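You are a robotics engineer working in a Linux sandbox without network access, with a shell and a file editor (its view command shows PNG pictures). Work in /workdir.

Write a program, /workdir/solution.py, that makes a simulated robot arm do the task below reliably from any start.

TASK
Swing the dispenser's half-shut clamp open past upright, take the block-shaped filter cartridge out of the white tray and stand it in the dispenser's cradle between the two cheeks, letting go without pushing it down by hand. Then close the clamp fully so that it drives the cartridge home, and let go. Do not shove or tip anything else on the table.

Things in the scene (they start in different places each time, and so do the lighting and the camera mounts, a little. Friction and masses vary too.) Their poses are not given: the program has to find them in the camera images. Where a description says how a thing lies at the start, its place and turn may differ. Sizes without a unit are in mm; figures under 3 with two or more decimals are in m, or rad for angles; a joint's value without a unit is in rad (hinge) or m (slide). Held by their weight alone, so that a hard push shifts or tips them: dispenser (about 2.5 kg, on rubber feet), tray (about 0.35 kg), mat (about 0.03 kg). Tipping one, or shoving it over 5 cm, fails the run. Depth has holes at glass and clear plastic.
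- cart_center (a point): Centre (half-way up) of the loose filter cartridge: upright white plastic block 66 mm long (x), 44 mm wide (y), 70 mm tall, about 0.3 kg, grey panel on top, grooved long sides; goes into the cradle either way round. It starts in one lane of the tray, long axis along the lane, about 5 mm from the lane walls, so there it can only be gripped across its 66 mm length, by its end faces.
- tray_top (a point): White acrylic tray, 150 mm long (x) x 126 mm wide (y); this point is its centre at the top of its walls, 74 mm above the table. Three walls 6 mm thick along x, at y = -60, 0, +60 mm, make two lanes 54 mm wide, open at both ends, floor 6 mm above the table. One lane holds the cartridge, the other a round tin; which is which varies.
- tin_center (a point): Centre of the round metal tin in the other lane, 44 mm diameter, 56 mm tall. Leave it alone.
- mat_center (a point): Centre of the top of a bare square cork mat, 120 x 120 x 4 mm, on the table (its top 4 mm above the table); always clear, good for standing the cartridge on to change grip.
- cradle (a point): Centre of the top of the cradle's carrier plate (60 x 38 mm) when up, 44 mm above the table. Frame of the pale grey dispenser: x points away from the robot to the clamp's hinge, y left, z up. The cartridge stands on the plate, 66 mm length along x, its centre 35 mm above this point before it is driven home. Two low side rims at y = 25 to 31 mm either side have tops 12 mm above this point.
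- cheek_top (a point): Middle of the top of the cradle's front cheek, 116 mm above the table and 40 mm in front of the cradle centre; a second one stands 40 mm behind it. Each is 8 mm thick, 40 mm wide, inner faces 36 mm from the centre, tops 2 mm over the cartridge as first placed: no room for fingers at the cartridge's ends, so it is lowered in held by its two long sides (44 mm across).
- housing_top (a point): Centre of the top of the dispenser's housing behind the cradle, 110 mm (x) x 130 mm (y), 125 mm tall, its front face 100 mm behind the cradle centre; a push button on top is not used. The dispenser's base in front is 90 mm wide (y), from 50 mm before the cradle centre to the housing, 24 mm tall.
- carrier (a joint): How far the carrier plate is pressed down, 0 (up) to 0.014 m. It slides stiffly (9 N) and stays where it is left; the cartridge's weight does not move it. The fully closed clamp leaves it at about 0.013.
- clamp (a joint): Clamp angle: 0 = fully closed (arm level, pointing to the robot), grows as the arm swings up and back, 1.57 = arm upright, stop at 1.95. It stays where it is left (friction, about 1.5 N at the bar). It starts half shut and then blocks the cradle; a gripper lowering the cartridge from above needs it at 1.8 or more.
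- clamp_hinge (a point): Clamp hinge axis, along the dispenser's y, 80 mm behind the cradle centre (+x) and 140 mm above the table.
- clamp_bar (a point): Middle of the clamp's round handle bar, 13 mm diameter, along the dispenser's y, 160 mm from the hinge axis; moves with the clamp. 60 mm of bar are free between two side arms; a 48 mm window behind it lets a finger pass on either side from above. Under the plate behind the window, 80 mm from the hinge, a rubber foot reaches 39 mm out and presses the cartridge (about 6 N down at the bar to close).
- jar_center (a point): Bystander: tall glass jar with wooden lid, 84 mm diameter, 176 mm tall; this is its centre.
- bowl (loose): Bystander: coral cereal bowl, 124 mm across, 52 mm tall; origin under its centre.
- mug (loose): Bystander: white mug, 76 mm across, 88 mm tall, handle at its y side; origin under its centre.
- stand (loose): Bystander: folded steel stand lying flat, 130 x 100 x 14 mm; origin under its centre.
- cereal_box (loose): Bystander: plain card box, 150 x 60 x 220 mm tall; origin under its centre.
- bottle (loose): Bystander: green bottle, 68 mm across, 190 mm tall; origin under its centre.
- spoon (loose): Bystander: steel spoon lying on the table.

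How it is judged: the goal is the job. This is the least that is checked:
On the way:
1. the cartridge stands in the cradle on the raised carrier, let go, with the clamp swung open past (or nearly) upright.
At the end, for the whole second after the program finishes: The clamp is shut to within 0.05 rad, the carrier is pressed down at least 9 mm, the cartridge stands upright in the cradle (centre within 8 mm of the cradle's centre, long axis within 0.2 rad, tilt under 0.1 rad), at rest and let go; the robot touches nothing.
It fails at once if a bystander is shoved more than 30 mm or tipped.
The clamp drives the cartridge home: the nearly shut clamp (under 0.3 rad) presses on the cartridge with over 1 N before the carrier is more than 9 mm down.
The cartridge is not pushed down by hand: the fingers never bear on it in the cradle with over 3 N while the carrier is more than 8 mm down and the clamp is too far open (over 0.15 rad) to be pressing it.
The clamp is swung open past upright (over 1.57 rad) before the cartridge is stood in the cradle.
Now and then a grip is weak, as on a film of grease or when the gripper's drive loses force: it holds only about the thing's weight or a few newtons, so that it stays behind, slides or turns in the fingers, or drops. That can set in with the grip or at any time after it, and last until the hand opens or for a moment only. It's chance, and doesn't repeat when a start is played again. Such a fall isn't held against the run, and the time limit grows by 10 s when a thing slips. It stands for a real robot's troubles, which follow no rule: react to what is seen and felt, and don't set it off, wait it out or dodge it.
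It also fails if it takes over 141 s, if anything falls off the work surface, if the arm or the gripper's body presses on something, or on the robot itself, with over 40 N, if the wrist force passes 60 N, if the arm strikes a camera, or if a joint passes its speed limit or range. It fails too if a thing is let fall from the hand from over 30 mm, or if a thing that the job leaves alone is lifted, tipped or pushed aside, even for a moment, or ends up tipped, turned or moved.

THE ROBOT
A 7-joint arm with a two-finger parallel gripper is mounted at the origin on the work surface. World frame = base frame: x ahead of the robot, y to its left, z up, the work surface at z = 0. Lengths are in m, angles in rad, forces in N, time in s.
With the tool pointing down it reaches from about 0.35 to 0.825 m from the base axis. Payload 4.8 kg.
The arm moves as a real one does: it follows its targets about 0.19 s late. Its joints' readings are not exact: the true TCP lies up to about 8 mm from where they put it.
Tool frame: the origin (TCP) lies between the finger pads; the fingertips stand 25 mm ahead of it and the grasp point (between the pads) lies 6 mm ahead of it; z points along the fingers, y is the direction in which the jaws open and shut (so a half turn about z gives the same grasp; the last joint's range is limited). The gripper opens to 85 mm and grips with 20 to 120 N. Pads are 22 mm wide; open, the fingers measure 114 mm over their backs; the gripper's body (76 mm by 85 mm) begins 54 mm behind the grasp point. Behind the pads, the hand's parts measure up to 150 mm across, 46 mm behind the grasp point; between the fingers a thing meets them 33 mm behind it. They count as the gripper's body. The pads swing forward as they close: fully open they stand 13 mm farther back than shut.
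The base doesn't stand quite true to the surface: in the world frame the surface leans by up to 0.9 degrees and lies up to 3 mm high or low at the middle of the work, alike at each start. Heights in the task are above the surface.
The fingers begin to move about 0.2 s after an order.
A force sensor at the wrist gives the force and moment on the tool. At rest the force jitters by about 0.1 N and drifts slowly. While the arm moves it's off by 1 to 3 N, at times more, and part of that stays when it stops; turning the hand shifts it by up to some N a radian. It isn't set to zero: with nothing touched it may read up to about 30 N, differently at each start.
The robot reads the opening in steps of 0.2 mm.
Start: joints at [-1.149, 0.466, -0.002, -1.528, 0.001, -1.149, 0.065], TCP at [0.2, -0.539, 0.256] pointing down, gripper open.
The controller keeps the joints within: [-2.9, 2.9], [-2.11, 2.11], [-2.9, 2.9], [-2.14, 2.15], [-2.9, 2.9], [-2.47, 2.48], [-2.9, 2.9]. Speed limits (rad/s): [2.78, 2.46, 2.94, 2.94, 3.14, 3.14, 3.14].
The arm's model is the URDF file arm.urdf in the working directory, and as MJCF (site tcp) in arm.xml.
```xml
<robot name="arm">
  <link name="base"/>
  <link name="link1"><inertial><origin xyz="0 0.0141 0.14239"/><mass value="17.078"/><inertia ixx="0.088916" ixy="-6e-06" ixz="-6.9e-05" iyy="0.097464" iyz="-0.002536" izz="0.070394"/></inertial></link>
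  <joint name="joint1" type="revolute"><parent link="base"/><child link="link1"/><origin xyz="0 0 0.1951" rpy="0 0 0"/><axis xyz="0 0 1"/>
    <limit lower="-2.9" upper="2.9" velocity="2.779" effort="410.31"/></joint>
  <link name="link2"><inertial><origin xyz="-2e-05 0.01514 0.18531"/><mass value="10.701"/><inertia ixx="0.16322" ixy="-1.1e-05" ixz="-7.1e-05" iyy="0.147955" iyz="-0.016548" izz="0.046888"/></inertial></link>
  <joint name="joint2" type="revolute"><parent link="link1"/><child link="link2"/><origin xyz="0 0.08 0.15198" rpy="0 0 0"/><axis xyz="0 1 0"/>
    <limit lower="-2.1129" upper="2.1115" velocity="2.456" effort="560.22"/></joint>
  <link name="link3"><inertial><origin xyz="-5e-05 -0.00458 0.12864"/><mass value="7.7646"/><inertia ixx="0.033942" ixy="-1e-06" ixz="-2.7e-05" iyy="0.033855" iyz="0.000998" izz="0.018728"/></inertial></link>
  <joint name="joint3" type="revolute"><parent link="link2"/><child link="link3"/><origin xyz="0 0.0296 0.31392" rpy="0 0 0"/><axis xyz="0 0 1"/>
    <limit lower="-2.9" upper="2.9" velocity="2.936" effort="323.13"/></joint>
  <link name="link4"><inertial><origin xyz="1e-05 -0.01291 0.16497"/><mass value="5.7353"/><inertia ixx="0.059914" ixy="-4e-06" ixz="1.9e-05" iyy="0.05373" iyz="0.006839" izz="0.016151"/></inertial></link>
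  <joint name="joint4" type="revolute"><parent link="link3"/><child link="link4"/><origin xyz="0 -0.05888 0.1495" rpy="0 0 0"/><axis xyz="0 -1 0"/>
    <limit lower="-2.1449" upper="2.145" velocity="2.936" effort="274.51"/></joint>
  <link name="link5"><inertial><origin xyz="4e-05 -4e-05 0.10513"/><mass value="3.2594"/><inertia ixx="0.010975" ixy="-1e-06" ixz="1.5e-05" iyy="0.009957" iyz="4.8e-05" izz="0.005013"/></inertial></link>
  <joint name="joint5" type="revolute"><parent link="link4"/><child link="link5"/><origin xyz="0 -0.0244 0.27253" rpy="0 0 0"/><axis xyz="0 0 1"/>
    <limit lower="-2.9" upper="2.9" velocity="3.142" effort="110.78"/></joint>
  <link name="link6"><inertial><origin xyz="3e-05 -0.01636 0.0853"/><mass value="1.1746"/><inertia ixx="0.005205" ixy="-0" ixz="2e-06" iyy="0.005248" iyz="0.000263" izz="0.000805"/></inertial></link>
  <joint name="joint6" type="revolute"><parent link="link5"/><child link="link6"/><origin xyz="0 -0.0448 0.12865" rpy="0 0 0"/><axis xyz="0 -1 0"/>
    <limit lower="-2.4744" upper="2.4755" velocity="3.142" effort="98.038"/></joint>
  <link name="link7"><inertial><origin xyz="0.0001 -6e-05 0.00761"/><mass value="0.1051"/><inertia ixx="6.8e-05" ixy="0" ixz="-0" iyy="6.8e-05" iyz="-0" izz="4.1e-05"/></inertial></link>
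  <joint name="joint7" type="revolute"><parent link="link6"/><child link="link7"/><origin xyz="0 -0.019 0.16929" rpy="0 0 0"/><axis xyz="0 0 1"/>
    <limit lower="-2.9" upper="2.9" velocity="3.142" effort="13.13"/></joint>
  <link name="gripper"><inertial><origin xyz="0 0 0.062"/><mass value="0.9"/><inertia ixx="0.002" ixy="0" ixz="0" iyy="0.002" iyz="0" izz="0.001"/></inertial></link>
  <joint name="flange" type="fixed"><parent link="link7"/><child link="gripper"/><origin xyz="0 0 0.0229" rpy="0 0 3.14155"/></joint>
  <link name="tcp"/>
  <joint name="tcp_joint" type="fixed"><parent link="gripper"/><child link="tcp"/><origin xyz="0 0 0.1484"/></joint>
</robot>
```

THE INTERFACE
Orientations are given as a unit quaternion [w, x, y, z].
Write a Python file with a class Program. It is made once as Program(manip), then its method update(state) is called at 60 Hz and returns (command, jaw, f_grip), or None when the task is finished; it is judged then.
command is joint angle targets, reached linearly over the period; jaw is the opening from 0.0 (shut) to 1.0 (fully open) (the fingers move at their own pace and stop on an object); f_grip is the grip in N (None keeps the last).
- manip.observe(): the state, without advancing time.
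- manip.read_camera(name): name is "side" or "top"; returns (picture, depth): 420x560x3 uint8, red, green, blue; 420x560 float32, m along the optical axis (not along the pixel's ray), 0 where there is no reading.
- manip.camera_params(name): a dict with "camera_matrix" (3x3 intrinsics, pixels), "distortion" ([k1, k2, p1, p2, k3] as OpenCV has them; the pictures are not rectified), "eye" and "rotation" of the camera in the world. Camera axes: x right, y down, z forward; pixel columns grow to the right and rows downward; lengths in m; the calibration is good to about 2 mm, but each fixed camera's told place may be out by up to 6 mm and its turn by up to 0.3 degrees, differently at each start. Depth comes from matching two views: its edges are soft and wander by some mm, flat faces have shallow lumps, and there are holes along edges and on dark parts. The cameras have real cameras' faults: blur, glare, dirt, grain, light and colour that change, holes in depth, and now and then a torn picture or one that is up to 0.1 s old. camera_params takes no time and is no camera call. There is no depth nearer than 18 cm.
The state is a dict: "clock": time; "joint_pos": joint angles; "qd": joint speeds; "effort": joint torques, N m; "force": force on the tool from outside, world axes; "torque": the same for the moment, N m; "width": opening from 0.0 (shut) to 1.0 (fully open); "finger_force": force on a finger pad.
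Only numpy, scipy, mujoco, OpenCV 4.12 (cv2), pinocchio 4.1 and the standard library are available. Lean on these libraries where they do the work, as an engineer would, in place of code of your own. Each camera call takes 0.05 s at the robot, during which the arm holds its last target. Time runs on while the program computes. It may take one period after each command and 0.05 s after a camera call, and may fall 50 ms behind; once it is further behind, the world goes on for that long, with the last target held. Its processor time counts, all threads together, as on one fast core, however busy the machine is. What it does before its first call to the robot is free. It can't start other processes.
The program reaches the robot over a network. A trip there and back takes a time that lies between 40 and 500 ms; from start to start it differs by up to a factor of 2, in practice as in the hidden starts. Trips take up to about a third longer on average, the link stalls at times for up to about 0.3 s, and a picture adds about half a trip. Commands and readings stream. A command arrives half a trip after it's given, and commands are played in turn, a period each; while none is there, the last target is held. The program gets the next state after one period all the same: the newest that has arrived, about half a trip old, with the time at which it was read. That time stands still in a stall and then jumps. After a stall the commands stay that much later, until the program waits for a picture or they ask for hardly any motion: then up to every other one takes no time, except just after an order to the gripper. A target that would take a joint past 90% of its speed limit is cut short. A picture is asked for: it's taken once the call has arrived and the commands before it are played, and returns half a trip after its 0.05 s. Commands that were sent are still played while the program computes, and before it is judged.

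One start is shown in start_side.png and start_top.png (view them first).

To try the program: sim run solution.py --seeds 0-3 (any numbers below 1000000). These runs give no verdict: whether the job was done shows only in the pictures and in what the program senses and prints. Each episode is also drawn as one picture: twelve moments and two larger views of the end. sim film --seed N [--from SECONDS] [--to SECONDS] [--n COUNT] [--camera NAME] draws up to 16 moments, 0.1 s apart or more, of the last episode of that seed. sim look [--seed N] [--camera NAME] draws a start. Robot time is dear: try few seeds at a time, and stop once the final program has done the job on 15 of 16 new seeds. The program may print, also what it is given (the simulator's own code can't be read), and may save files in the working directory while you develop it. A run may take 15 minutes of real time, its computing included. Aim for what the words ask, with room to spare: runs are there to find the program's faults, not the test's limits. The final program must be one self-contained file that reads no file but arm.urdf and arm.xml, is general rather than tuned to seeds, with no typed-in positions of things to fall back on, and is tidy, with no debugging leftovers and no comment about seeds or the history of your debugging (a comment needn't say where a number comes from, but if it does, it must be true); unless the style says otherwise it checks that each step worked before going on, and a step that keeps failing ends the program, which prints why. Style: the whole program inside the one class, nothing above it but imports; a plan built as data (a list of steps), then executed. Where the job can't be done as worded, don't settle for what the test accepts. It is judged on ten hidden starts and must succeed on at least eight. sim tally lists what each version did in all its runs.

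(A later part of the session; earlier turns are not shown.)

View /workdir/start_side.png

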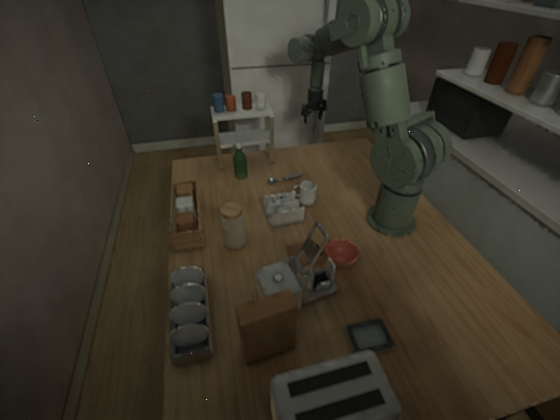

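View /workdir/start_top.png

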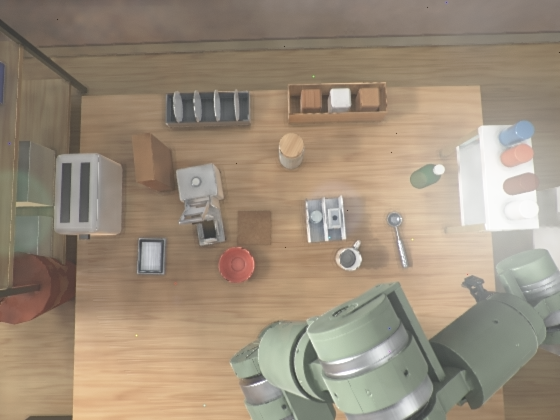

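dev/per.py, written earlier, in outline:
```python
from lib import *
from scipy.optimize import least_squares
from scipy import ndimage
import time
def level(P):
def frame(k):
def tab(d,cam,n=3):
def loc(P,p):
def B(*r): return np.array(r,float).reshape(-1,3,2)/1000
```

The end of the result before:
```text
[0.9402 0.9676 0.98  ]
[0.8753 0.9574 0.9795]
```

```bash
cd /workdir; sed -i 's/th=.85/th=.96/' dev/exp1.py; time sim run dev/exp1.py --seeds 3; ls pics dev/pics
```

```text
seed 3: ran (47.9 s, 0.07 s of it while the program computed)
  peaks (forces smoothed over 0.04 s; joint_speed as a share of its limit): {'wrist_N': 43.69, 'joint_speed': 0.41}
  printed:
    [ 0.20019204 -0.53854595  0.25559453] [[ 3.48439017e-01 -9.37331302e-01 -5.30927438e-04]
     [-9.37330213e-01 -3.48439422e-01  1.42877924e-03]
     [-1.52423555e-03 -1.88104881e-07 -9.99998838e-01]] -1.214890655489327
    z contact [170.4  29.7 145.2]
    y contact [170.  -73.4 140. ]
    jaw 14.46692037470726 [-1.63721613 -0.13728215  0.44616309]
seed 3 drawn, picture: /workdir/pics/film_9_3.png
1 run
dev/pics:
look_2.png
part_0_3.png

pics:
a.png
b.png
film_9_3.png

real	0m41.097s
user	0m0.035s
sys	0m0.004s
```

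```bash
cd /workdir/dev; cat > a1.py <<'E'
from per import *
np.set_printoptions(precision=3)
log,pics=pickle.load(open('../data/exp1.pkl','rb'))
for i,l in enumerate(log):
    fine=l['tag']!='go'
    if i%(6 if fine else 30)==0: print(i,l['tag'],'%.2f'%l['clock'],(l['p']*1000).round(1),((l['cmd']-l['p'])*1000).round(1),l['force'].round(2),l['torque'],'%.1f %.1f %.1f'%(l['jaw']*85,l['width']*85,l['finger_force']))
rows=[]
for k,d in pics.items():
    row=[]
    for cam in('top','side'):
        c,z=med(d[cam]); P=cloud(d[cam+'_p'],z)
        h=cv2.applyColorMap(np.clip((np.nan_to_num(P[...,2]))/.6*255,0,255).astype(np.uint8),cv2.COLORMAP_TURBO); h[np.isnan(z)]=0
        sl=np.s_[60:320,60:320] if cam=='top' else np.s_[60:320,190:450]
        row+=[c[sl][...,::-1],h[sl]]
    rows.append(np.hstack(row))
cv2.imwrite('../pics/a.png',cv2.resize(np.vstack(rows),None,fx=1.8,fy=1.8,interpolation=cv2.INTER_CUBIC))
E
python a1.py
```

View /workdir/pics/film_9_3.png

View /workdir/pics/a.png

```text
0 go 0.00 [ 200.2 -538.5  255.6] [0. 0. 0.] [ 4.74 -0.02  0.44] [-0.008 -0.067  0.03 ] 85.0 85.0 0.0
30 go 0.29 [ 200.2 -538.5  255.6] [33.9 31.4 37.3] [ 4.75 -0.1   0.46] [-0.004 -0.076  0.036] 85.0 85.0 0.0
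60 go 0.79 [ 218.9 -521.2  274.7] [102.1  94.4 113.5] [ 3.8  -0.31 -1.18] [-0.05  -0.031  0.042] 85.0 85.0 0.0
90 go 1.30 [ 301.8 -440.2  368.2] [48.2 40.2 51.8] [ 4.7  -0.27  0.27] [ 0.015 -0.057  0.048] 85.0 85.0 0.0
120 go 1.80 [ 348.6 -400.6  419.7] [23.4 59.1  0.3] [ 4.74 -0.16  0.23] [ 0.007 -0.061  0.022] 85.0 85.0 0.0
150 go 2.30 [ 363.2 -366.5  418.2] [ 79.8 214.6   1.8] [ 5.15 -1.02 -0.16] [-0.047 -0.036  0.051] 85.0 85.0 0.0
180 go 2.79 [ 424.7 -201.   422.9] [ 70.7 188.9  -2.9] [ 4.4  -0.79  0.34] [-0.018 -0.051  0.018] 85.0 85.0 0.0
210 go 3.30 [485.1 -30.6 420.6] [14.9 30.6 -0.6] [4.57 0.31 0.08] [ 0.035 -0.066  0.001] 85.0 85.0 0.0
240 go 3.80 [499.3  -1.  420.3] [ 0.7  1.  -0.3] [3.76 0.   0.05] [ 0.012 -0.039  0.008] 0.0 85.0 0.0
270 go 6.94 [500.   -0.3 419.9] [24.4 77.2 -4.4] [3.71 0.09 0.18] [ 0.008 -0.068  0.008] 0.0 85.0 0.0
300 go 7.44 [514.3  44.8 418.9] [ 72.7 228.8 -15. ] [ 3.49 -0.98  0.12] [-0.053 -0.028 -0.004] 0.0 29.4 0.0
330 go 7.94 [573.2 231.9 406.8] [ 34.7 107.4  -6.8] [3.5  0.73 0.7 ] [ 0.03  -0.057 -0.002] 0.0 0.0 0.0
360 go 8.44 [607.1 338.7 393.5] [  0.3   0.5 -45.6] [ 4.07  0.53 -0.08] [ 0.027 -0.06   0.004] 0.0 0.0 0.0
390 go 8.94 [608.7 340.  372.7] [  -2.6   -0.9 -158.1] [ 4.4  -0.37  0.53] [-0.01  -0.036  0.002] 0.0 0.0 0.0
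420 go 9.44 [608.3 339.7 252.8] [ -2.7  -0.6 -82.7] [ 3.29 -0.11  0.28] [-0.021 -0.043  0.019] 0.0 0.0 0.0
450 go 9.94 [606.4 338.5 174.4] [-0.8  0.7 -4.3] [ 3.86 -0.22  0.33] [-0.022 -0.059  0.007] 0.0 0.0 0.0
462 z 10.14 [606.7 338.7 172. ] [-1.1  0.5 -2. ] [3.78 0.09 0.27] [-0.002 -0.027  0.012] 0.0 0.0 0.0
468 z 12.88 [605.5 339.4 169.8] [ 0.2 -0.3  0.2] [ 3.95 -0.01  0.15] [ 0.01  -0.052  0.001] 0.0 0.0 0.0
474 z 12.97 [605.5 339.4 169.8] [ 0.2 -0.3  0.2] [ 3.97 -0.01  0.27] [-0.011 -0.048 -0.008] 0.0 0.0 0.0
480 z 13.08 [605.5 339.4 169.8] [ 0.2 -0.3  0.2] [ 3.91 -0.02  0.22] [-0.019 -0.056 -0.001] 0.0 0.0 0.0
486 z 13.18 [605.5 339.4 169.8] [ 0.2 -0.3  0.2] [ 3.94 -0.04  0.31] [-0.031 -0.039  0.004] 0.0 0.0 0.0
492 z 13.28 [605.5 339.4 169.8] [ 0.2 -0.3  0.2] [ 3.91 -0.11  0.32] [-0.01  -0.057  0.017] 0.0 0.0 0.0
498 z 13.38 [605.5 339.4 169.8] [ 0.2 -0.3  0.2] [ 3.92 -0.07  0.27] [-0.018 -0.047  0.006] 0.0 0.0 0.0
504 z 13.48 [605.5 339.4 169.8] [ 0.2 -0.3  0.2] [ 3.98 -0.07  0.36] [-0.006 -0.052 -0.002] 0.0 0.0 0.0
510 z 13.57 [605.5 339.4 169.8] [ 0.2 -0.3  0.2] [3.83 0.09 0.27] [-0.014 -0.052  0.004] 0.0 0.0 0.0
516 z 13.68 [605.5 339.4 169.8] [ 0.2 -0.3 -0.3] [ 3.96 -0.03  0.19] [-0.005 -0.027  0.001] 0.0 0.0 0.0
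522 z 13.78 [605.5 339.4 169.8] [ 0.2 -0.3 -0.8] [ 3.88 -0.07  0.21] [-0.012 -0.038  0.014] 0.0 0.0 0.0
528 z 13.88 [605.5 339.4 169.8] [ 0.2 -0.3 -1.3] [ 3.89 -0.02  0.12] [-0.009 -0.047  0.003] 0.0 0.0 0.0
534 z 13.97 [605.5 339.4 169.8] [ 0.2 -0.3 -1.8] [3.86 0.04 0.13] [-0.025 -0.033  0.012] 0.0 0.0 0.0
540 z 14.08 [605.5 339.4 169.8] [ 0.2 -0.3 -2.3] [3.9  0.05 0.19] [-0.003 -0.036  0.009] 0.0 0.0 0.0
546 z 14.18 [605.5 339.4 169.8] [ 0.2 -0.3 -2.8] [3.76 0.01 0.29] [ 0.016 -0.054  0.016] 0.0 0.0 0.0
552 z 14.28 [605.8 339.7 169.8] [-0.2 -0.5 -3.3] [4.08 0.05 0.09] [-0.015 -0.041 -0.004] 0.0 0.0 0.0
558 z 14.38 [605.8 339.6 169.5] [-0.1 -0.5 -3.5] [ 3.96 -0.07  0.36] [-0.002 -0.056 -0.004] 0.0 0.0 0.0
564 z 14.48 [605.3 339.4 168.5] [ 0.3 -0.2 -3. ] [3.84 0.07 0.02] [-0.01  -0.038  0.014] 0.0 0.0 0.0
570 z 14.58 [605.3 339.3 167.6] [ 0.4 -0.2 -2.7] [ 3.68 -0.05  0.25] [-0.025 -0.038 -0.009] 0.0 0.0 0.0
576 z 14.68 [605.4 339.4 167.1] [ 0.3 -0.2 -2.7] [ 3.58 -0.03  0.04] [-0.012 -0.061  0.004] 0.0 0.0 0.0
582 z 14.78 [605.4 339.4 166.7] [ 0.2 -0.3 -2.8] [ 3.62 -0.07  0.07] [-0.005 -0.044 -0.002] 0.0 0.0 0.0
588 z 14.88 [605.5 339.5 166.5] [ 0.2 -0.3 -3. ] [3.55 0.02 0.23] [ 0.005 -0.048  0.015] 0.0 0.0 0.0
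594 z 14.97 [605.5 339.5 166.1] [ 0.2 -0.3 -3.2] [3.6  0.05 0.22] [-0.011 -0.04   0.008] 0.0 0.0 0.0
600 z 15.08 [605.5 339.5 165.6] [ 0.1 -0.3 -3.1] [ 3.53 -0.27  0.2 ] [-0.013 -0.053  0.004] 0.0 0.0 0.0
606 z 15.18 [605.5 339.5 165. ] [ 0.2 -0.3 -3.1] [ 3.94 -0.01  0.36] [-0.007 -0.044  0.011] 0.0 0.0 0.0
612 z 15.28 [605.5 339.5 164.5] [ 0.2 -0.3 -3. ] [ 3.8  -0.12  0.29] [ 0.001 -0.057  0.016] 0.0 0.0 0.0
618 z 15.38 [605.5 339.5 164. ] [ 0.2 -0.3 -3. ] [ 4.05 -0.02  0.38] [ 0.003 -0.064  0.014] 0.0 0.0 0.0
624 z 15.48 [605.5 339.5 163.5] [ 0.2 -0.3 -3. ] [ 4.03 -0.09  0.21] [-0.021 -0.045 -0.024] 0.0 0.0 0.0
630 z 15.58 [605.5 339.5 163. ] [ 0.2 -0.3 -3. ] [3.92 0.06 0.1 ] [-0.023 -0.04   0.013] 0.0 0.0 0.0
636 z 15.68 [605.5 339.5 162.5] [ 0.2 -0.3 -3.1] [4.19 0.01 0.31] [-0.008 -0.044 -0.006] 0.0 0.0 0.0
642 z 15.78 [605.5 339.5 162. ] [ 0.2 -0.3 -3.1] [ 4.35 -0.07  0.27] [-0.006 -0.058 -0.   ] 0.0 0.0 0.0
648 z 15.88 [605.5 339.5 161.5] [ 0.2 -0.3 -3. ] [ 4.08 -0.15  0.3 ] [-0.007 -0.057  0.005] 0.0 0.0 0.0
654 z 15.98 [605.5 339.5 161. ] [ 0.2 -0.3 -3. ] [ 4.19 -0.43  0.45] [-0.009 -0.045 -0.006] 0.0 0.0 0.0
660 z 16.08 [605.5 339.5 160.5] [ 0.2 -0.3 -3. ] [ 3.92 -0.06 -0.07] [-0.024 -0.05  -0.002] 0.0 0.0 0.0
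666 z 16.18 [605.5 339.5 160. ] [ 0.2 -0.3 -3. ] [ 3.99 -0.34  0.31] [-0.004 -0.045 -0.012] 0.0 0.0 0.0
672 z 16.28 [605.5 339.5 159.5] [ 0.2 -0.3 -3. ] [ 3.98 -0.15  0.55] [-0.002 -0.057  0.011] 0.0 0.0 0.0
678 z 16.38 [605.5 339.5 159. ] [ 0.2 -0.3 -3. ] [ 3.92 -0.15  0.34] [-0.034 -0.033  0.012] 0.0 0.0 0.0
684 z 16.48 [605.5 339.5 158.5] [ 0.2 -0.3 -3. ] [ 3.9  -0.11  0.28] [-0.006 -0.052  0.001] 0.0 0.0 0.0
690 z 16.58 [605.5 339.5 158. ] [ 0.2 -0.3 -3. ] [3.69 0.06 0.2 ] [-0.018 -0.044 -0.002] 0.0 0.0 0.0
696 z 16.68 [605.5 339.5 157.6] [ 0.2 -0.3 -3.1] [ 3.63 -0.11  0.22] [-0.003 -0.041 -0.011] 0.0 0.0 0.0
702 z 16.78 [605.5 339.5 157. ] [ 0.2 -0.3 -3. ] [ 3.76 -0.08  0.15] [-0.009 -0.034  0.001] 0.0 0.0 0.0
708 z 16.88 [605.5 339.5 156.5] [ 0.2 -0.3 -3. ] [3.68 0.01 0.03] [-0.015 -0.033  0.021] 0.0 0.0 0.0
714 z 16.98 [605.5 339.5 156. ] [ 0.2 -0.3 -3. ] [3.71 0.03 0.27] [-0.013 -0.045 -0.007] 0.0 0.0 0.0
720 z 17.08 [605.5 339.5 155.5] [ 0.2 -0.3 -3. ] [4.   0.22 0.47] [ 0.001 -0.043  0.03 ] 0.0 0.0 0.0
726 z 17.18 [605.5 339.5 155. ] [ 0.2 -0.3 -3. ] [4.13 0.26 0.25] [ 0.004 -0.065  0.007] 0.0 0.0 0.0
732 z 17.28 [605.5 339.5 154.5] [ 0.2 -0.3 -3. ] [ 4.11 -0.04  0.1 ] [-0.013 -0.051  0.015] 0.0 0.0 0.0
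738 z 17.38 [605.5 339.5 154. ] [ 0.2 -0.3 -3. ] [3.8  0.04 0.4 ] [ 0.012 -0.047 -0.002] 0.0 0.0 0.0
744 z 17.48 [605.5 339.5 153.5] [ 0.2 -0.3 -3. ] [3.91 0.04 0.27] [-0.013 -0.049  0.005] 0.0 0.0 0.0
750 z 17.58 [605.5 339.5 153. ] [ 0.2 -0.3 -3. ] [3.92 0.09 0.24] [-0.016 -0.034  0.008] 0.0 0.0 0.0
756 z 17.68 [605.5 339.5 152.6] [ 0.2 -0.3 -3.1] [ 4.02 -0.15  0.42] [-0.013 -0.038 -0.002] 0.0 0.0 0.0
762 z 17.78 [605.5 339.5 152. ] [ 0.2 -0.3 -3. ] [4.05 0.17 0.29] [-0.009 -0.044  0.003] 0.0 0.0 0.0
768 z 17.88 [605.5 339.5 151.5] [ 0.2 -0.3 -3. ] [4.01 0.14 0.15] [-0.003 -0.042  0.011] 0.0 0.0 0.0
774 z 17.98 [605.5 339.5 151. ] [ 0.2 -0.3 -3. ] [ 4.   -0.02  0.34] [-0.002 -0.042  0.   ] 0.0 0.0 0.0
780 z 18.08 [605.5 339.5 150.5] [ 0.2 -0.3 -3. ] [ 3.97 -0.03  0.36] [ 0.003 -0.05   0.007] 0.0 0.0 0.0
786 z 18.18 [605.5 339.5 150. ] [ 0.2 -0.3 -3. ] [ 4.21 -0.38  0.34] [-0.016 -0.059 -0.008] 0.0 0.0 0.0
792 z 18.28 [605.5 339.5 149.5] [ 0.2 -0.3 -3. ] [ 4.23 -0.21  0.42] [-0.014 -0.052 -0.002] 0.0 0.0 0.0
798 z 18.38 [605.5 339.5 149. ] [ 0.2 -0.3 -3. ] [ 4.26 -0.3   0.52] [-0.018 -0.052  0.02 ] 0.0 0.0 0.0
804 z 18.48 [605.5 339.5 148.5] [ 0.2 -0.3 -3. ] [ 4.18 -0.15  0.24] [-0.026 -0.057 -0.001] 0.0 0.0 0.0
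810 z 18.57 [605.5 339.4 148.1] [ 0.2 -0.3 -3.1] [4.05 0.01 0.19] [ 0.013 -0.032  0.015] 0.0 0.0 0.0
816 z 18.68 [605.7 339.  147.5] [-0.1  0.1 -3. ] [3.98 0.13 0.09] [-0.021 -0.049  0.001] 0.0 0.0 0.0
822 z 18.78 [605.8 338.9 147. ] [-0.2  0.3 -3. ] [3.99 0.04 0.14] [ 0.006 -0.051  0.011] 0.0 0.0 0.0
828 z 18.88 [605.8 338.9 146.5] [-0.2  0.3 -3. ] [4.06 0.2  0.12] [ 0.007 -0.045  0.   ] 0.0 0.0 0.0
834 z 18.98 [605.8 338.9 146. ] [-0.2  0.3 -3. ] [3.88 0.09 0.35] [-0.01  -0.049 -0.007] 0.0 0.0 0.0
840 z 19.08 [605.8 338.9 145.5] [-0.2  0.3 -3. ] [ 3.96 -0.05  0.25] [ 0.005 -0.038  0.018] 0.0 0.0 0.0
846 z 19.18 [605.9 338.9 145.1] [-0.2  0.3 -2.9] [ 2.38 -0.2   8.64] [-0.003  0.255  0.012] 0.0 0.0 4.2
852 z 19.28 [605.9 338.9 145.1] [-0.3  0.2 -2.9] [ 0.09 -0.82 11.91] [-0.142  0.716  0.014] 0.0 0.0 5.8
858 z 19.38 [606. 339. 145.] [-0.3  0.2 -2.8] [-2.13 -1.46 15.01] [-0.276  1.158  0.002] 0.0 0.0 7.3
864 z 19.48 [606.  339.  144.9] [-0.3  0.2 -2.7] [-4.81 -2.01 21.95] [-0.365  1.68   0.008] 0.0 0.0 10.8
870 z 19.58 [606.1 339.  144.9] [-0.4  0.1 -2.6] [-7.15 -2.41 26.83] [-0.449  2.151  0.012] 0.0 0.0 13.2
876 z 19.68 [606.1 339.1 144.8] [-0.5  0.1 -2.6] [-9.17 -2.69 31.4 ] [-0.513  2.534  0.011] 0.0 0.0 15.4
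882 z 19.78 [606.1 339.1 144.8] [-0.5  0.1 -2.5] [-10.07  -2.97  32.48] [-0.528  2.724 -0.001] 0.0 0.0 16.0
888 z 19.88 [606.1 339.1 144.8] [-0.5  0.1 -2.5] [-9.7  -2.49 34.2 ] [-0.457  2.62   0.005] 0.0 0.0 16.9
894 z 19.98 [606.1 339.1 144.7] [-0.5  0.1 -2.4] [-9.34 -1.59 42.05] [-0.32   2.532  0.008] 0.0 0.0 20.7
900 z 20.08 [606.1 339.1 144.7] [-0.5  0.1 -2.4] [-9.33 -1.62 42.09] [-0.306  2.546  0.017] 0.0 0.0 20.7
930 go 20.58 [606.1 339.1 144.7] [-0.4  0.1 26.1] [-9.24 -1.67 42.06] [-0.31   2.536  0.038] 0.0 0.0 20.7
960 go 21.08 [600.9 335.7 149.2] [  5.4 -10.   30.9] [ 3.08 -0.39 -0.5 ] [-0.039 -0.034  0.014] 0.0 0.0 0.0
990 go 21.57 [607.6 337.5 181.8] [   2.4 -114.8   -1.8] [3.72 0.99 0.36] [ 0.032 -0.065  0.011] 0.0 0.0 0.0
1020 go 22.07 [610.  243.8 182.9] [  0.4 -34.5 -12.7] [ 4.22 -0.05 -0.01] [-0.027 -0.047  0.025] 0.0 0.0 0.0
1050 y 22.57 [611.3 210.6 178.9] [ -1.3  -1.3 -38.8] [ 3.75 -0.12  0.68] [ 0.007 -0.042  0.001] 0.0 0.0 0.0
1056 y 22.68 [611.9 210.8 174.3] [ -1.9  -1.6 -34.2] [ 4.01 -0.42  1.44] [-0.017 -0.052  0.015] 0.0 0.0 0.0
1062 y 22.77 [611.4 210.6 165.5] [ -1.4  -1.4 -25.5] [4.37 0.64 0.42] [-0.012 -0.031  0.004] 0.0 0.0 0.0
1068 y 22.88 [609.9 210.  152.1] [  0.2  -0.7 -12.1] [ 3.62  0.02 -0.01] [-0.014 -0.044  0.   ] 0.0 0.0 0.0
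1074 y 22.98 [608.5 209.3 142. ] [ 1.5 -0.1 -2. ] [ 4.04  0.03 -0.39] [-0.    -0.057 -0.002] 0.0 0.0 0.0
1080 y 23.08 [608.4 208.7 137.7] [1.7 0.5 2.4] [ 3.85  0.17 -0.32] [ 0.001 -0.047  0.018] 0.0 0.0 0.0
1086 y 23.18 [609.1 208.8 137.5] [1.  0.5 2.5] [4.05 0.15 0.62] [ 0.017 -0.05   0.001] 0.0 0.0 0.0
1092 y 23.28 [609.3 208.8 137.5] [0.7 0.4 2.5] [4.13 0.19 0.2 ] [-0.011 -0.054  0.02 ] 0.0 0.0 0.0
1098 y 23.38 [609.4 208.9 137.6] [0.6 0.8 2.4] [4.16 0.03 0.13] [ 0.    -0.053 -0.001] 0.0 0.0 0.0
1104 y 23.48 [609.7 209.  138.4] [0.3 1.4 1.7] [4.07 0.32 0.05] [-0.018 -0.054 -0.001] 0.0 0.0 0.0
1110 y 23.58 [610.  209.1 139.5] [-0.   2.1  0.6] [ 3.91 -0.11 -0.09] [-0.005 -0.05  -0.002] 0.0 0.0 0.0
1116 y 23.68 [610.2 209.2 140.2] [-0.3  2.8 -0.1] [3.9  0.13 0.22] [-0.001 -0.053  0.017] 0.0 0.0 0.0
1122 y 23.78 [610.3 209.2 140.4] [-0.4  3.6 -0.4] [3.88 0.13 0.16] [-0.013 -0.04   0.017] 0.0 0.0 0.0
1128 y 23.88 [610.3 209.2 140.4] [-0.4  4.4 -0.4] [3.83 0.19 0.21] [-0.002 -0.022  0.003] 0.0 0.0 0.0
1134 y 23.98 [610.3 209.2 140.4] [-0.4  5.2 -0.4] [3.93 0.06 0.26] [-0.009 -0.058 -0.001] 0.0 0.0 0.0
1140 y 24.08 [610.3 209.2 140.4] [-0.5  6.  -0.4] [3.95 0.23 0.25] [-0.013 -0.041 -0.002] 0.0 0.0 0.0
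1146 y 24.18 [610.3 209.2 140.4] [-0.5  6.8 -0.4] [3.9  0.19 0.26] [-0.016 -0.073 -0.004] 0.0 0.0 0.0
1152 y 24.28 [610.3 209.3 140.4] [-0.5  7.6 -0.4] [ 3.99 -0.07  0.26] [-0.039 -0.042 -0.002] 0.0 0.0 0.0
1158 y 24.38 [610.  210.3 140.4] [-0.2  7.4 -0.4] [3.89 0.27 0.29] [-0.019 -0.056  0.001] 0.0 0.0 0.0
1164 y 24.48 [609.4 211.7 140.4] [ 0.3  6.7 -0.4] [ 3.82 -0.15  0.08] [-0.024 -0.042 -0.003] 0.0 0.0 0.0
1170 y 24.58 [608.9 213.3 140.4] [ 0.8  5.9 -0.4] [ 3.98 -0.01  0.41] [-0.009 -0.049  0.004] 0.0 0.0 0.0
1176 y 24.68 [608.8 214.5 140.5] [ 0.9  5.5 -0.4] [ 3.99 -0.33  0.25] [-0.014 -0.034  0.019] 0.0 0.0 0.0
1182 y 24.78 [609.9 216.  140.7] [-0.2  4.9 -0.7] [ 3.9  -0.14  0.22] [-0.005 -0.047  0.016] 0.0 0.0 0.0
1188 y 24.88 [609.9 216.8 140.4] [-0.3  4.8 -0.3] [ 3.81 -0.05  0.23] [-0.002 -0.046  0.012] 0.0 0.0 0.0
1194 y 24.98 [609.7 217.6 139.8] [-0.2  4.9  0.3] [ 3.88  0.34 -0.08] [-0.005 -0.079  0.01 ] 0.0 0.0 0.0
1200 y 25.08 [609.6 218.3 139.6] [-0.   4.9  0.5] [3.9  0.16 0.09] [-0.018 -0.04   0.016] 0.0 0.0 0.0
1206 y 25.18 [609.6 219.1 139.8] [-0.1  4.9  0.2] [4.23 0.   0.34] [-0.014 -0.043  0.006] 0.0 0.0 0.0
1212 y 25.28 [609.7 220.  140.1] [-0.2  4.8 -0. ] [4.13 0.1  0.06] [-0.017 -0.052 -0.004] 0.0 0.0 0.0
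1218 y 25.38 [609.7 220.8 140.2] [-0.2  4.8 -0.2] [ 4.14 -0.07  0.13] [-0.004 -0.043 -0.018] 0.0 0.0 0.0
1224 y 25.48 [609.7 221.6 140.2] [-0.2  4.8 -0.1] [ 4.06 -0.34  0.25] [ 0.008 -0.043 -0.012] 0.0 0.0 0.0
1230 y 25.58 [609.6 222.4 140.1] [-0.2  4.8 -0. ] [ 3.85 -0.01  0.09] [-0.009 -0.033  0.005] 0.0 0.0 0.0
1236 y 25.68 [609.5 223.2 140. ] [-0.2  4.9  0.1] [ 3.88 -0.38  0.32] [-0.001 -0.05  -0.012] 0.0 0.0 0.0
1242 y 25.78 [609.5 224.  140. ] [-0.2  4.9  0.1] [ 3.94 -0.04  0.37] [-0.024 -0.046  0.007] 0.0 0.0 0.0
1248 y 25.88 [609.5 224.7 140. ] [-0.2  4.9  0. ] [ 3.93 -0.17  0.38] [-0.019 -0.055  0.005] 0.0 0.0 0.0
1254 y 25.98 [609.5 225.6 140.1] [-0.2  4.8 -0. ] [ 4.09 -0.23 -0.27] [-0.013 -0.043  0.008] 0.0 0.0 0.0
1260 y 26.08 [609.4 226.4 140.1] [-0.2  4.8 -0. ] [ 3.69  0.1  -0.24] [-0.001 -0.033 -0.004] 0.0 0.0 0.0
1266 y 26.18 [609.4 227.2 140.1] [-0.2  4.8 -0. ] [4.17 0.11 0.12] [ 0.01  -0.045  0.007] 0.0 0.0 0.0
1272 y 26.28 [609.4 228.  140.1] [-0.2  4.9  0. ] [3.99 0.05 0.07] [ 0.001 -0.057 -0.001] 0.0 0.0 0.0
1278 y 26.38 [609.3 228.8 140. ] [-0.2  4.8  0. ] [ 4.16 -0.24  0.08] [-0.007 -0.042 -0.001] 0.0 0.0 0.0
1284 y 26.48 [609.3 229.6 140. ] [-0.2  4.9  0. ] [ 4.12 -0.06  0.02] [ 0.002 -0.038  0.008] 0.0 0.0 0.0
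1290 y 26.57 [609.3 230.3 140.1] [-0.2  4.9  0. ] [ 3.89 -0.17  0.3 ] [-0.007 -0.063 -0.005] 0.0 0.0 0.0
1296 y 26.68 [609.3 231.2 140.1] [-0.2  4.8  0. ] [ 4.07 -0.04  0.15] [-0.007 -0.045  0.011] 0.0 0.0 0.0
1302 y 26.77 [609.2 231.9 140.1] [-0.2  4.9 -0. ] [ 4.12 -0.26 -0.03] [-0.003 -0.044  0.012] 0.0 0.0 0.0
1308 y 26.88 [609.2 232.8 140.1] [-0.2  4.8  0. ] [ 4.15 -0.24  0.23] [-0.04  -0.059  0.009] 0.0 0.0 0.0
1314 y 26.98 [609.2 233.5 140.1] [-0.2  4.9  0. ] [ 4.05 -0.23  0.26] [-0.011 -0.049 -0.008] 0.0 0.0 0.0
1320 y 27.07 [609.1 234.3 140.1] [-0.2  4.9  0. ] [ 3.86 -0.28  0.17] [-0.015 -0.044 -0.018] 0.0 0.0 0.0
1326 y 27.18 [609.1 235.2 140.1] [-0.2  4.8  0. ] [ 3.95 -0.38 -0.08] [-0.005 -0.033  0.002] 0.0 0.0 0.0
1332 y 27.28 [609.1 235.9 140.1] [-0.2  4.7 -0. ] [ 4.67 -4.07  0.58] [-0.762 -0.235 -0.01 ] 0.0 -0.0 2.0
1338 y 27.38 [609.  236.2 140.1] [-0.1  4.4  0. ] [  6.13 -10.32   1.99] [-1.961 -0.462 -0.026] 0.0 -0.0 5.1
1344 y 27.48 [609.1 236.2 140.1] [-0.1  4.3 -0. ] [  5.26 -10.87   1.41] [-2.051 -0.326 -0.002] 0.0 -0.0 5.3
1350 y 27.58 [609.1 236.8 140.1] [-0.2  3.7 -0. ] [  5.92 -10.41   1.11] [-1.953 -0.428 -0.013] 0.0 -0.0 5.1
1356 y 27.68 [609.1 237.6 140.1] [-0.2  2.9 -0. ] [  5.99 -10.05   0.95] [-1.856 -0.473 -0.01 ] 0.0 -0.0 4.9
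1362 y 27.78 [609.1 238.5 140.1] [-0.2  2.  -0. ] [  6.2  -10.01   1.  ] [-1.881 -0.516 -0.006] 0.0 -0.0 4.9
1368 y 27.88 [609.2 239.  140.1] [-0.2  1.6 -0. ] [  6.43 -10.34   1.45] [-1.914 -0.515 -0.037] 0.0 -0.0 5.0
1374 y 27.98 [609.2 239.2 140.1] [-0.2  1.4 -0. ] [  6.39 -10.37   1.58] [-1.932 -0.519 -0.008] 0.0 -0.0 5.0
1380 y 28.08 [609.2 239.2 140.1] [-0.2  1.4 -0. ] [  6.43 -10.3    1.46] [-1.907 -0.545 -0.027] 0.0 -0.0 5.0
1386 y 28.18 [609.1 239.2 140.1] [-0.2  1.4 -0. ] [  6.44 -10.25   1.46] [-1.906 -0.52  -0.007] 0.0 -0.0 5.0
1410 go 28.57 [609.2 239.2 140.1] [  0.3 -12.9  -0. ] [  6.51 -10.28   1.48] [-1.899 -0.526 -0.003] 0.0 -0.0 5.0
1440 go 29.08 [609.7 237.9 140.1] [  0.4 -28.7   2.8] [3.64 0.16 0.21] [ 0.019 -0.027  0.008] 0.0 -0.0 0.0
1470 go 29.58 [610.8 209.2 142. ] [  0.5   0.1 130.5] [4.13 0.14 0.18] [-0.022 -0.059  0.014] 0.0 0.0 0.0
1500 go 30.08 [606.9 207.7 227.5] [  5.5   1.6 152.1] [ 4.1   0.71 -0.67] [ 0.009 -0.042  0.016] 0.0 0.0 0.0
1530 go 30.58 [611.6 209.8 370.8] [-16.6   8.3   9.4] [ 4.17 -0.18  1.05] [ 0.002 -0.047  0.021] 46.8 0.0 0.0
1560 go 31.08 [606.3 210.2 380.1] [-93.   49.    0.9] [ 4.47 -0.67  0.32] [-0.028 -0.072  0.014] 46.8 44.3 0.0
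1590 go 31.58 [537.5 245.6 382.5] [-99.1  51.4  -0.8] [ 4.08 -0.98  0.85] [-0.008 -0.051 -0.009] 46.8 46.8 0.0
1620 go 32.08 [452.9 288.8 384.9] [-25.8  14.   -4.3] [ 3.17 -1.26 -0.24] [-0.018 -0.023 -0.027] 46.8 46.8 0.0
1650 go 32.58 [428.5 301.5 382.1] [ -1.9   1.2 -58.7] [ 3.86 -1.24 -0.02] [-0.016 -0.037 -0.033] 46.8 46.8 0.0
1680 go 33.08 [426.8 303.1 343.8] [ -0.7  -0.4 -67.7] [ 3.54 -0.89  0.92] [-0.004 -0.028 -0.024] 46.8 46.8 0.0
1710 go 33.58 [425.4 302.4 279.8] [ 0.7  0.3 -3.9] [ 3.84 -1.05  0.13] [-0.023 -0.054 -0.03 ] 46.8 46.8 0.0
1728 jaw 36.54 [425.9 302.9 275.5] [ 0.2 -0.2  0.4] [ 3.89 -0.93  0.39] [-0.007 -0.051 -0.041] 46.8 46.8 0.0
1734 jaw 36.63 [425.9 302.9 275.5] [ 0.2 -0.2  0.4] [ 4.04 -0.93  0.48] [-0.023 -0.041 -0.033] 46.8 46.8 0.0
1740 jaw 36.74 [425.9 302.9 275.5] [ 0.2 -0.2  0.4] [ 3.99 -0.96  0.35] [-0.018 -0.049 -0.06 ] 46.8 46.8 0.0
1746 jaw 36.84 [425.9 302.9 275.5] [ 0.2 -0.2  0.4] [ 3.86 -0.81  0.38] [-0.012 -0.061 -0.027] 46.8 46.8 0.0
1752 jaw 36.94 [425.9 302.9 275.5] [ 0.2 -0.2  0.4] [ 4.03 -0.89  0.38] [-0.014 -0.044 -0.046] 46.8 46.8 0.0
1758 jaw 37.04 [425.9 302.9 275.5] [ 0.2 -0.2  0.4] [ 4.01 -0.86  0.4 ] [-0.004 -0.063 -0.046] 46.8 46.8 0.0
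1764 jaw 37.14 [425.9 302.9 275.5] [ 0.2 -0.2  0.4] [ 3.99 -0.97  0.29] [-0.021 -0.053 -0.038] 46.8 46.8 0.0
1770 jaw 37.24 [425.9 302.9 275.5] [ 0.2 -0.2  0.4] [ 3.91 -0.8   0.45] [ 0.005 -0.053 -0.039] 46.8 46.8 0.0
1776 jaw 37.34 [425.9 302.9 275.5] [ 0.2 -0.2  0.4] [ 3.86 -0.95  0.45] [-0.025 -0.049 -0.051] 46.4 46.8 0.0
1782 jaw 37.44 [425.9 302.9 275.5] [ 0.2 -0.2  0.4] [ 3.95 -0.95  0.43] [ 0.005 -0.059 -0.026] 45.4 46.8 0.0
1788 jaw 37.54 [425.9 302.9 275.5] [ 0.2 -0.2  0.4] [ 3.95 -0.93  0.43] [-0.022 -0.054 -0.039] 44.4 46.8 0.0
1794 jaw 37.64 [425.9 302.9 275.5] [ 0.2 -0.2  0.4] [ 4.03 -0.86  0.38] [-0.002 -0.042 -0.034] 43.4 46.8 0.0
1800 jaw 37.74 [425.9 302.9 275.5] [ 0.2 -0.2  0.4] [ 3.91 -0.9   0.35] [-0.018 -0.053 -0.047] 42.4 46.8 0.0
1806 jaw 37.84 [425.9 302.9 275.5] [ 0.2 -0.2  0.4] [ 3.9  -0.9   0.38] [-0.002 -0.044 -0.038] 41.4 46.8 0.0
1812 jaw 37.94 [425.9 302.9 275.5] [ 0.2 -0.2  0.4] [ 3.92 -0.91  0.33] [-0.005 -0.043 -0.028] 40.4 46.8 0.0
1818 jaw 38.04 [425.9 302.9 275.5] [ 0.2 -0.2  0.4] [ 4.   -0.92  0.4 ] [-0.015 -0.048 -0.033] 39.4 45.7 0.0
1824 jaw 38.13 [425.9 302.9 275.5] [ 0.2 -0.2  0.4] [ 3.93 -0.95  0.45] [-0.005 -0.043 -0.026] 38.4 44.8 0.0
1830 jaw 38.24 [425.9 302.9 275.5] [ 0.2 -0.2  0.4] [ 3.89 -0.99  0.28] [-0.022 -0.063 -0.04 ] 37.4 43.7 0.0
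1836 jaw 38.33 [425.9 302.9 275.5] [ 0.2 -0.2  0.4] [ 4.02 -0.91  0.42] [-0.018 -0.063 -0.026] 36.4 42.8 0.0
1842 jaw 38.44 [425.9 302.9 275.5] [ 0.2 -0.2  0.4] [ 3.91 -0.99  0.44] [-0.01  -0.033 -0.033] 35.4 41.7 0.0
1848 jaw 38.54 [425.9 302.9 275.5] [ 0.2 -0.2  0.4] [ 3.94 -0.9   0.33] [-0.022 -0.058 -0.04 ] 34.4 40.7 0.0
1854 jaw 38.64 [425.9 302.9 275.5] [ 0.2 -0.2  0.4] [ 3.96 -0.96  0.47] [-0.022 -0.057 -0.033] 33.4 39.7 0.0
1860 jaw 38.73 [425.9 302.9 275.5] [ 0.2 -0.2  0.4] [ 3.99 -0.9   0.39] [-0.019 -0.067 -0.033] 32.4 38.8 0.0
1866 jaw 38.84 [425.9 302.9 275.5] [ 0.2 -0.2  0.4] [ 3.91 -0.99  0.3 ] [-0.012 -0.057 -0.047] 31.4 37.8 0.0
1872 jaw 38.94 [425.9 302.9 275.5] [ 0.2 -0.2  0.4] [ 3.86 -0.94  0.31] [-0.014 -0.052 -0.031] 30.4 36.7 0.0
1878 jaw 39.03 [425.9 302.9 275.5] [ 0.2 -0.2  0.4] [ 3.97 -0.83  0.42] [-0.008 -0.047 -0.024] 29.4 35.8 0.0
1884 jaw 39.14 [425.9 302.9 275.5] [ 0.2 -0.2  0.4] [ 3.88 -1.    0.43] [-0.016 -0.046 -0.034] 28.4 34.7 0.0
1890 jaw 39.23 [425.9 302.9 275.5] [ 0.2 -0.2  0.4] [ 3.87 -0.91  0.38] [-0.018 -0.044 -0.043] 27.4 33.8 0.0
1896 jaw 39.34 [425.9 302.9 275.5] [ 0.2 -0.2  0.4] [ 4.05 -0.86  0.43] [-0.017 -0.036 -0.055] 26.4 32.7 0.0
1902 jaw 39.44 [425.9 302.9 275.5] [ 0.2 -0.2  0.4] [ 4.05 -1.02  0.47] [-0.019 -0.045 -0.035] 25.4 31.7 0.0
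1908 jaw 39.54 [425.9 302.9 275.5] [ 0.2 -0.2  0.4] [ 3.93 -0.86  0.44] [-0.007 -0.051 -0.04 ] 24.4 30.8 0.0
1914 jaw 39.64 [425.9 302.9 275.5] [ 0.2 -0.2  0.4] [ 3.93 -0.87  0.5 ] [-0.037 -0.04  -0.042] 23.4 29.7 0.0
1920 jaw 39.74 [425.9 302.9 275.5] [ 0.2 -0.2  0.4] [ 3.97 -0.98  0.46] [-0.024 -0.023 -0.039] 22.4 28.8 0.0
1926 jaw 39.84 [425.9 302.9 275.5] [ 0.2 -0.2  0.4] [ 3.92 -0.91  0.46] [-0.021 -0.057 -0.04 ] 21.4 27.7 0.0
1932 jaw 39.94 [425.9 302.9 275.5] [ 0.2 -0.2  0.4] [ 3.87 -0.96  0.42] [-0.011 -0.048 -0.026] 20.4 26.6 0.0
1938 jaw 40.04 [425.9 302.9 275.5] [ 0.2 -0.2  0.4] [ 3.9  -0.9   0.41] [-0.019 -0.054 -0.025] 19.4 25.7 0.0
1944 jaw 40.14 [425.9 302.9 275.5] [ 0.2 -0.2  0.4] [ 3.97 -0.85  0.5 ] [-0.006 -0.069 -0.034] 18.4 24.7 0.0
1950 jaw 40.23 [425.9 302.9 275.5] [ 0.2 -0.2  0.4] [ 3.88 -0.91  0.46] [-0.017 -0.059 -0.044] 17.4 23.8 0.0
1956 jaw 40.33 [425.9 302.9 275.5] [ 0.2 -0.2  0.4] [ 4.02 -0.99  0.41] [-0.029 -0.063 -0.028] 16.4 22.8 0.0
1962 jaw 40.44 [425.9 302.9 275.5] [ 0.2 -0.2  0.4] [ 3.97 -0.89  0.45] [-0.015 -0.062 -0.036] 15.4 21.8 0.0
1968 jaw 40.54 [425.9 302.9 275.5] [ 0.2 -0.2  0.4] [ 3.87 -0.97  0.6 ] [-0.021 -0.055 -0.051] 14.4 20.7 0.0
1974 jaw 40.64 [425.9 302.9 275.5] [ 0.2 -0.2  0.4] [ 3.93 -0.92  0.48] [-0.015 -0.045 -0.029] 13.4 19.6 0.0
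1980 jaw 40.74 [425.9 302.9 275.5] [ 0.2 -0.2  0.4] [ 3.82 -0.94  0.44] [-0.016 -0.048 -0.047] 12.4 18.7 0.0
1986 jaw 40.84 [425.9 302.9 275.5] [ 0.2 -0.2  0.4] [ 3.98 -0.95  0.5 ] [-0.006 -0.049 -0.014] 11.4 17.7 0.0
1992 jaw 40.94 [425.9 302.9 275.5] [ 0.2 -0.2  0.4] [ 3.96 -0.91  0.45] [-0.001 -0.04  -0.042] 10.4 16.8 0.0
1998 jaw 41.04 [425.9 302.9 275.5] [ 0.2 -0.2  0.4] [ 3.94 -1.04  0.47] [-0.009 -0.047 -0.026] 9.4 15.7 0.0
2004 jaw 41.14 [425.9 302.9 275.5] [ 0.2 -0.2  0.4] [ 3.85 -0.91  0.59] [-0.    -0.06  -0.014] 8.4 14.8 0.0
2010 jaw 41.24 [425.9 302.9 275.5] [ 0.3 -0.2  0.4] [-1.72 -1.24  5.16] [-0.066  0.994 -0.01 ] 8.3 13.7 2.8
2016 jaw 41.34 [425.8 302.9 275.5] [ 0.3 -0.2  0.4] [-3.56 -1.61  7.48] [-0.084  1.315 -0.021] 8.3 12.8 3.8
2022 jaw 41.44 [425.8 302.9 275.5] [ 0.3 -0.2  0.4] [-5.03 -1.47 11.39] [-0.112  1.613  0.019] 8.3 12.2 19.7
2028 jaw 41.54 [425.8 302.9 275.5] [ 0.3 -0.2  0.4] [-5.01 -1.39 11.31] [-0.084  1.619  0.026] 8.3 12.2 19.6
2034 jaw 41.64 [425.8 302.9 275.5] [ 0.3 -0.2  0.4] [-5.01 -1.4  11.45] [-0.086  1.607  0.019] 8.3 12.2 19.6
2040 jaw 41.74 [425.8 302.9 275.5] [ 0.3 -0.2  0.4] [-5.06 -1.43 11.43] [-0.108  1.597  0.024] 8.3 12.2 19.6
2046 jaw 41.84 [425.8 302.9 275.5] [ 0.3 -0.2  0.4] [-4.98 -1.4  11.37] [-0.093  1.589  0.031] 8.3 12.2 19.6
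2052 jaw 41.94 [425.8 302.9 275.5] [ 0.3 -0.2  0.4] [-4.97 -1.35 11.41] [-0.104  1.61   0.022] 8.3 12.2 19.6
2058 jaw 42.04 [425.8 302.9 275.5] [ 0.3 -0.2  0.4] [-4.94 -1.4  11.42] [-0.113  1.604  0.018] 8.3 12.2 19.6
2064 jaw 42.14 [425.8 302.9 275.5] [ 0.3 -0.2  0.4] [-5.1  -1.45 11.32] [-0.101  1.614  0.009] 8.3 12.2 19.6
2070 shut 42.24 [425.8 302.9 275.5] [ 0.3 -0.2  0.4] [-5.03 -1.51 11.47] [-0.09   1.598  0.031] 0.0 12.2 19.6
2076 shut 42.34 [425.8 302.9 275.5] [ 0.3 -0.2  0.4] [-5.06 -1.4  11.34] [-0.078  1.603  0.045] 0.0 12.2 19.6
2082 shut 42.44 [425.8 302.9 275.5] [ 0.3 -0.2  0.4] [-5.02 -1.47 11.46] [-0.124  1.609  0.021] 0.0 12.2 19.6
2088 shut 42.54 [425.8 302.9 275.5] [ 0.3 -0.2  0.4] [-5.02 -1.4  11.42] [-0.097  1.62   0.04 ] 0.0 12.2 19.6
2094 shut 42.64 [425.8 302.9 275.5] [ 0.3 -0.2  0.4] [-5.01 -1.4  11.44] [-0.098  1.602  0.037] 0.0 12.2 19.6
2100 shut 42.74 [425.8 302.9 275.5] [ 0.3 -0.2  0.4] [-4.91 -1.3  11.31] [-0.121  1.612  0.034] 0.0 12.2 19.6
2106 shut 42.84 [425.8 302.9 275.5] [ 0.3 -0.2  0.4] [-5.05 -1.44 11.39] [-0.084  1.592  0.017] 0.0 12.2 19.6
2112 shut 42.94 [425.8 302.9 275.5] [ 0.3 -0.2  0.4] [-5.06 -1.39 11.43] [-0.111  1.617  0.023] 0.0 12.2 19.6
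2118 shut 43.03 [425.8 302.9 275.5] [ 0.3 -0.2  0.4] [-5.05 -1.38 11.45] [-0.096  1.624  0.019] 0.0 12.2 19.6
2124 shut 43.14 [425.8 302.9 275.5] [ 0.3 -0.2  0.4] [-4.94 -1.37 11.42] [-0.1    1.613  0.022] 0.0 12.2 19.6
2130 shut 43.24 [425.8 302.9 275.5] [ 0.3 -0.2  0.4] [-4.91 -1.44 11.4 ] [-0.073  1.589  0.036] 0.0 12.2 19.6
2136 shut 43.34 [425.8 302.9 275.5] [ 0.3 -0.2  0.4] [-4.99 -1.45 11.45] [-0.075  1.61   0.025] 0.0 12.2 19.6
2142 shut 43.44 [425.8 302.9 275.5] [ 0.3 -0.2  0.4] [-4.94 -1.48 11.4 ] [-0.093  1.619  0.026] 0.0 12.2 19.6
2148 shut 43.54 [425.8 302.9 275.5] [ 0.3 -0.2  0.4] [-5.   -1.34 11.52] [-0.09   1.618  0.02 ] 0.0 12.2 19.6
2154 shut 43.63 [425.8 302.9 275.5] [ 0.3 -0.2  0.4] [-5.08 -1.49 11.43] [-0.096  1.623  0.024] 0.0 12.2 19.6
```

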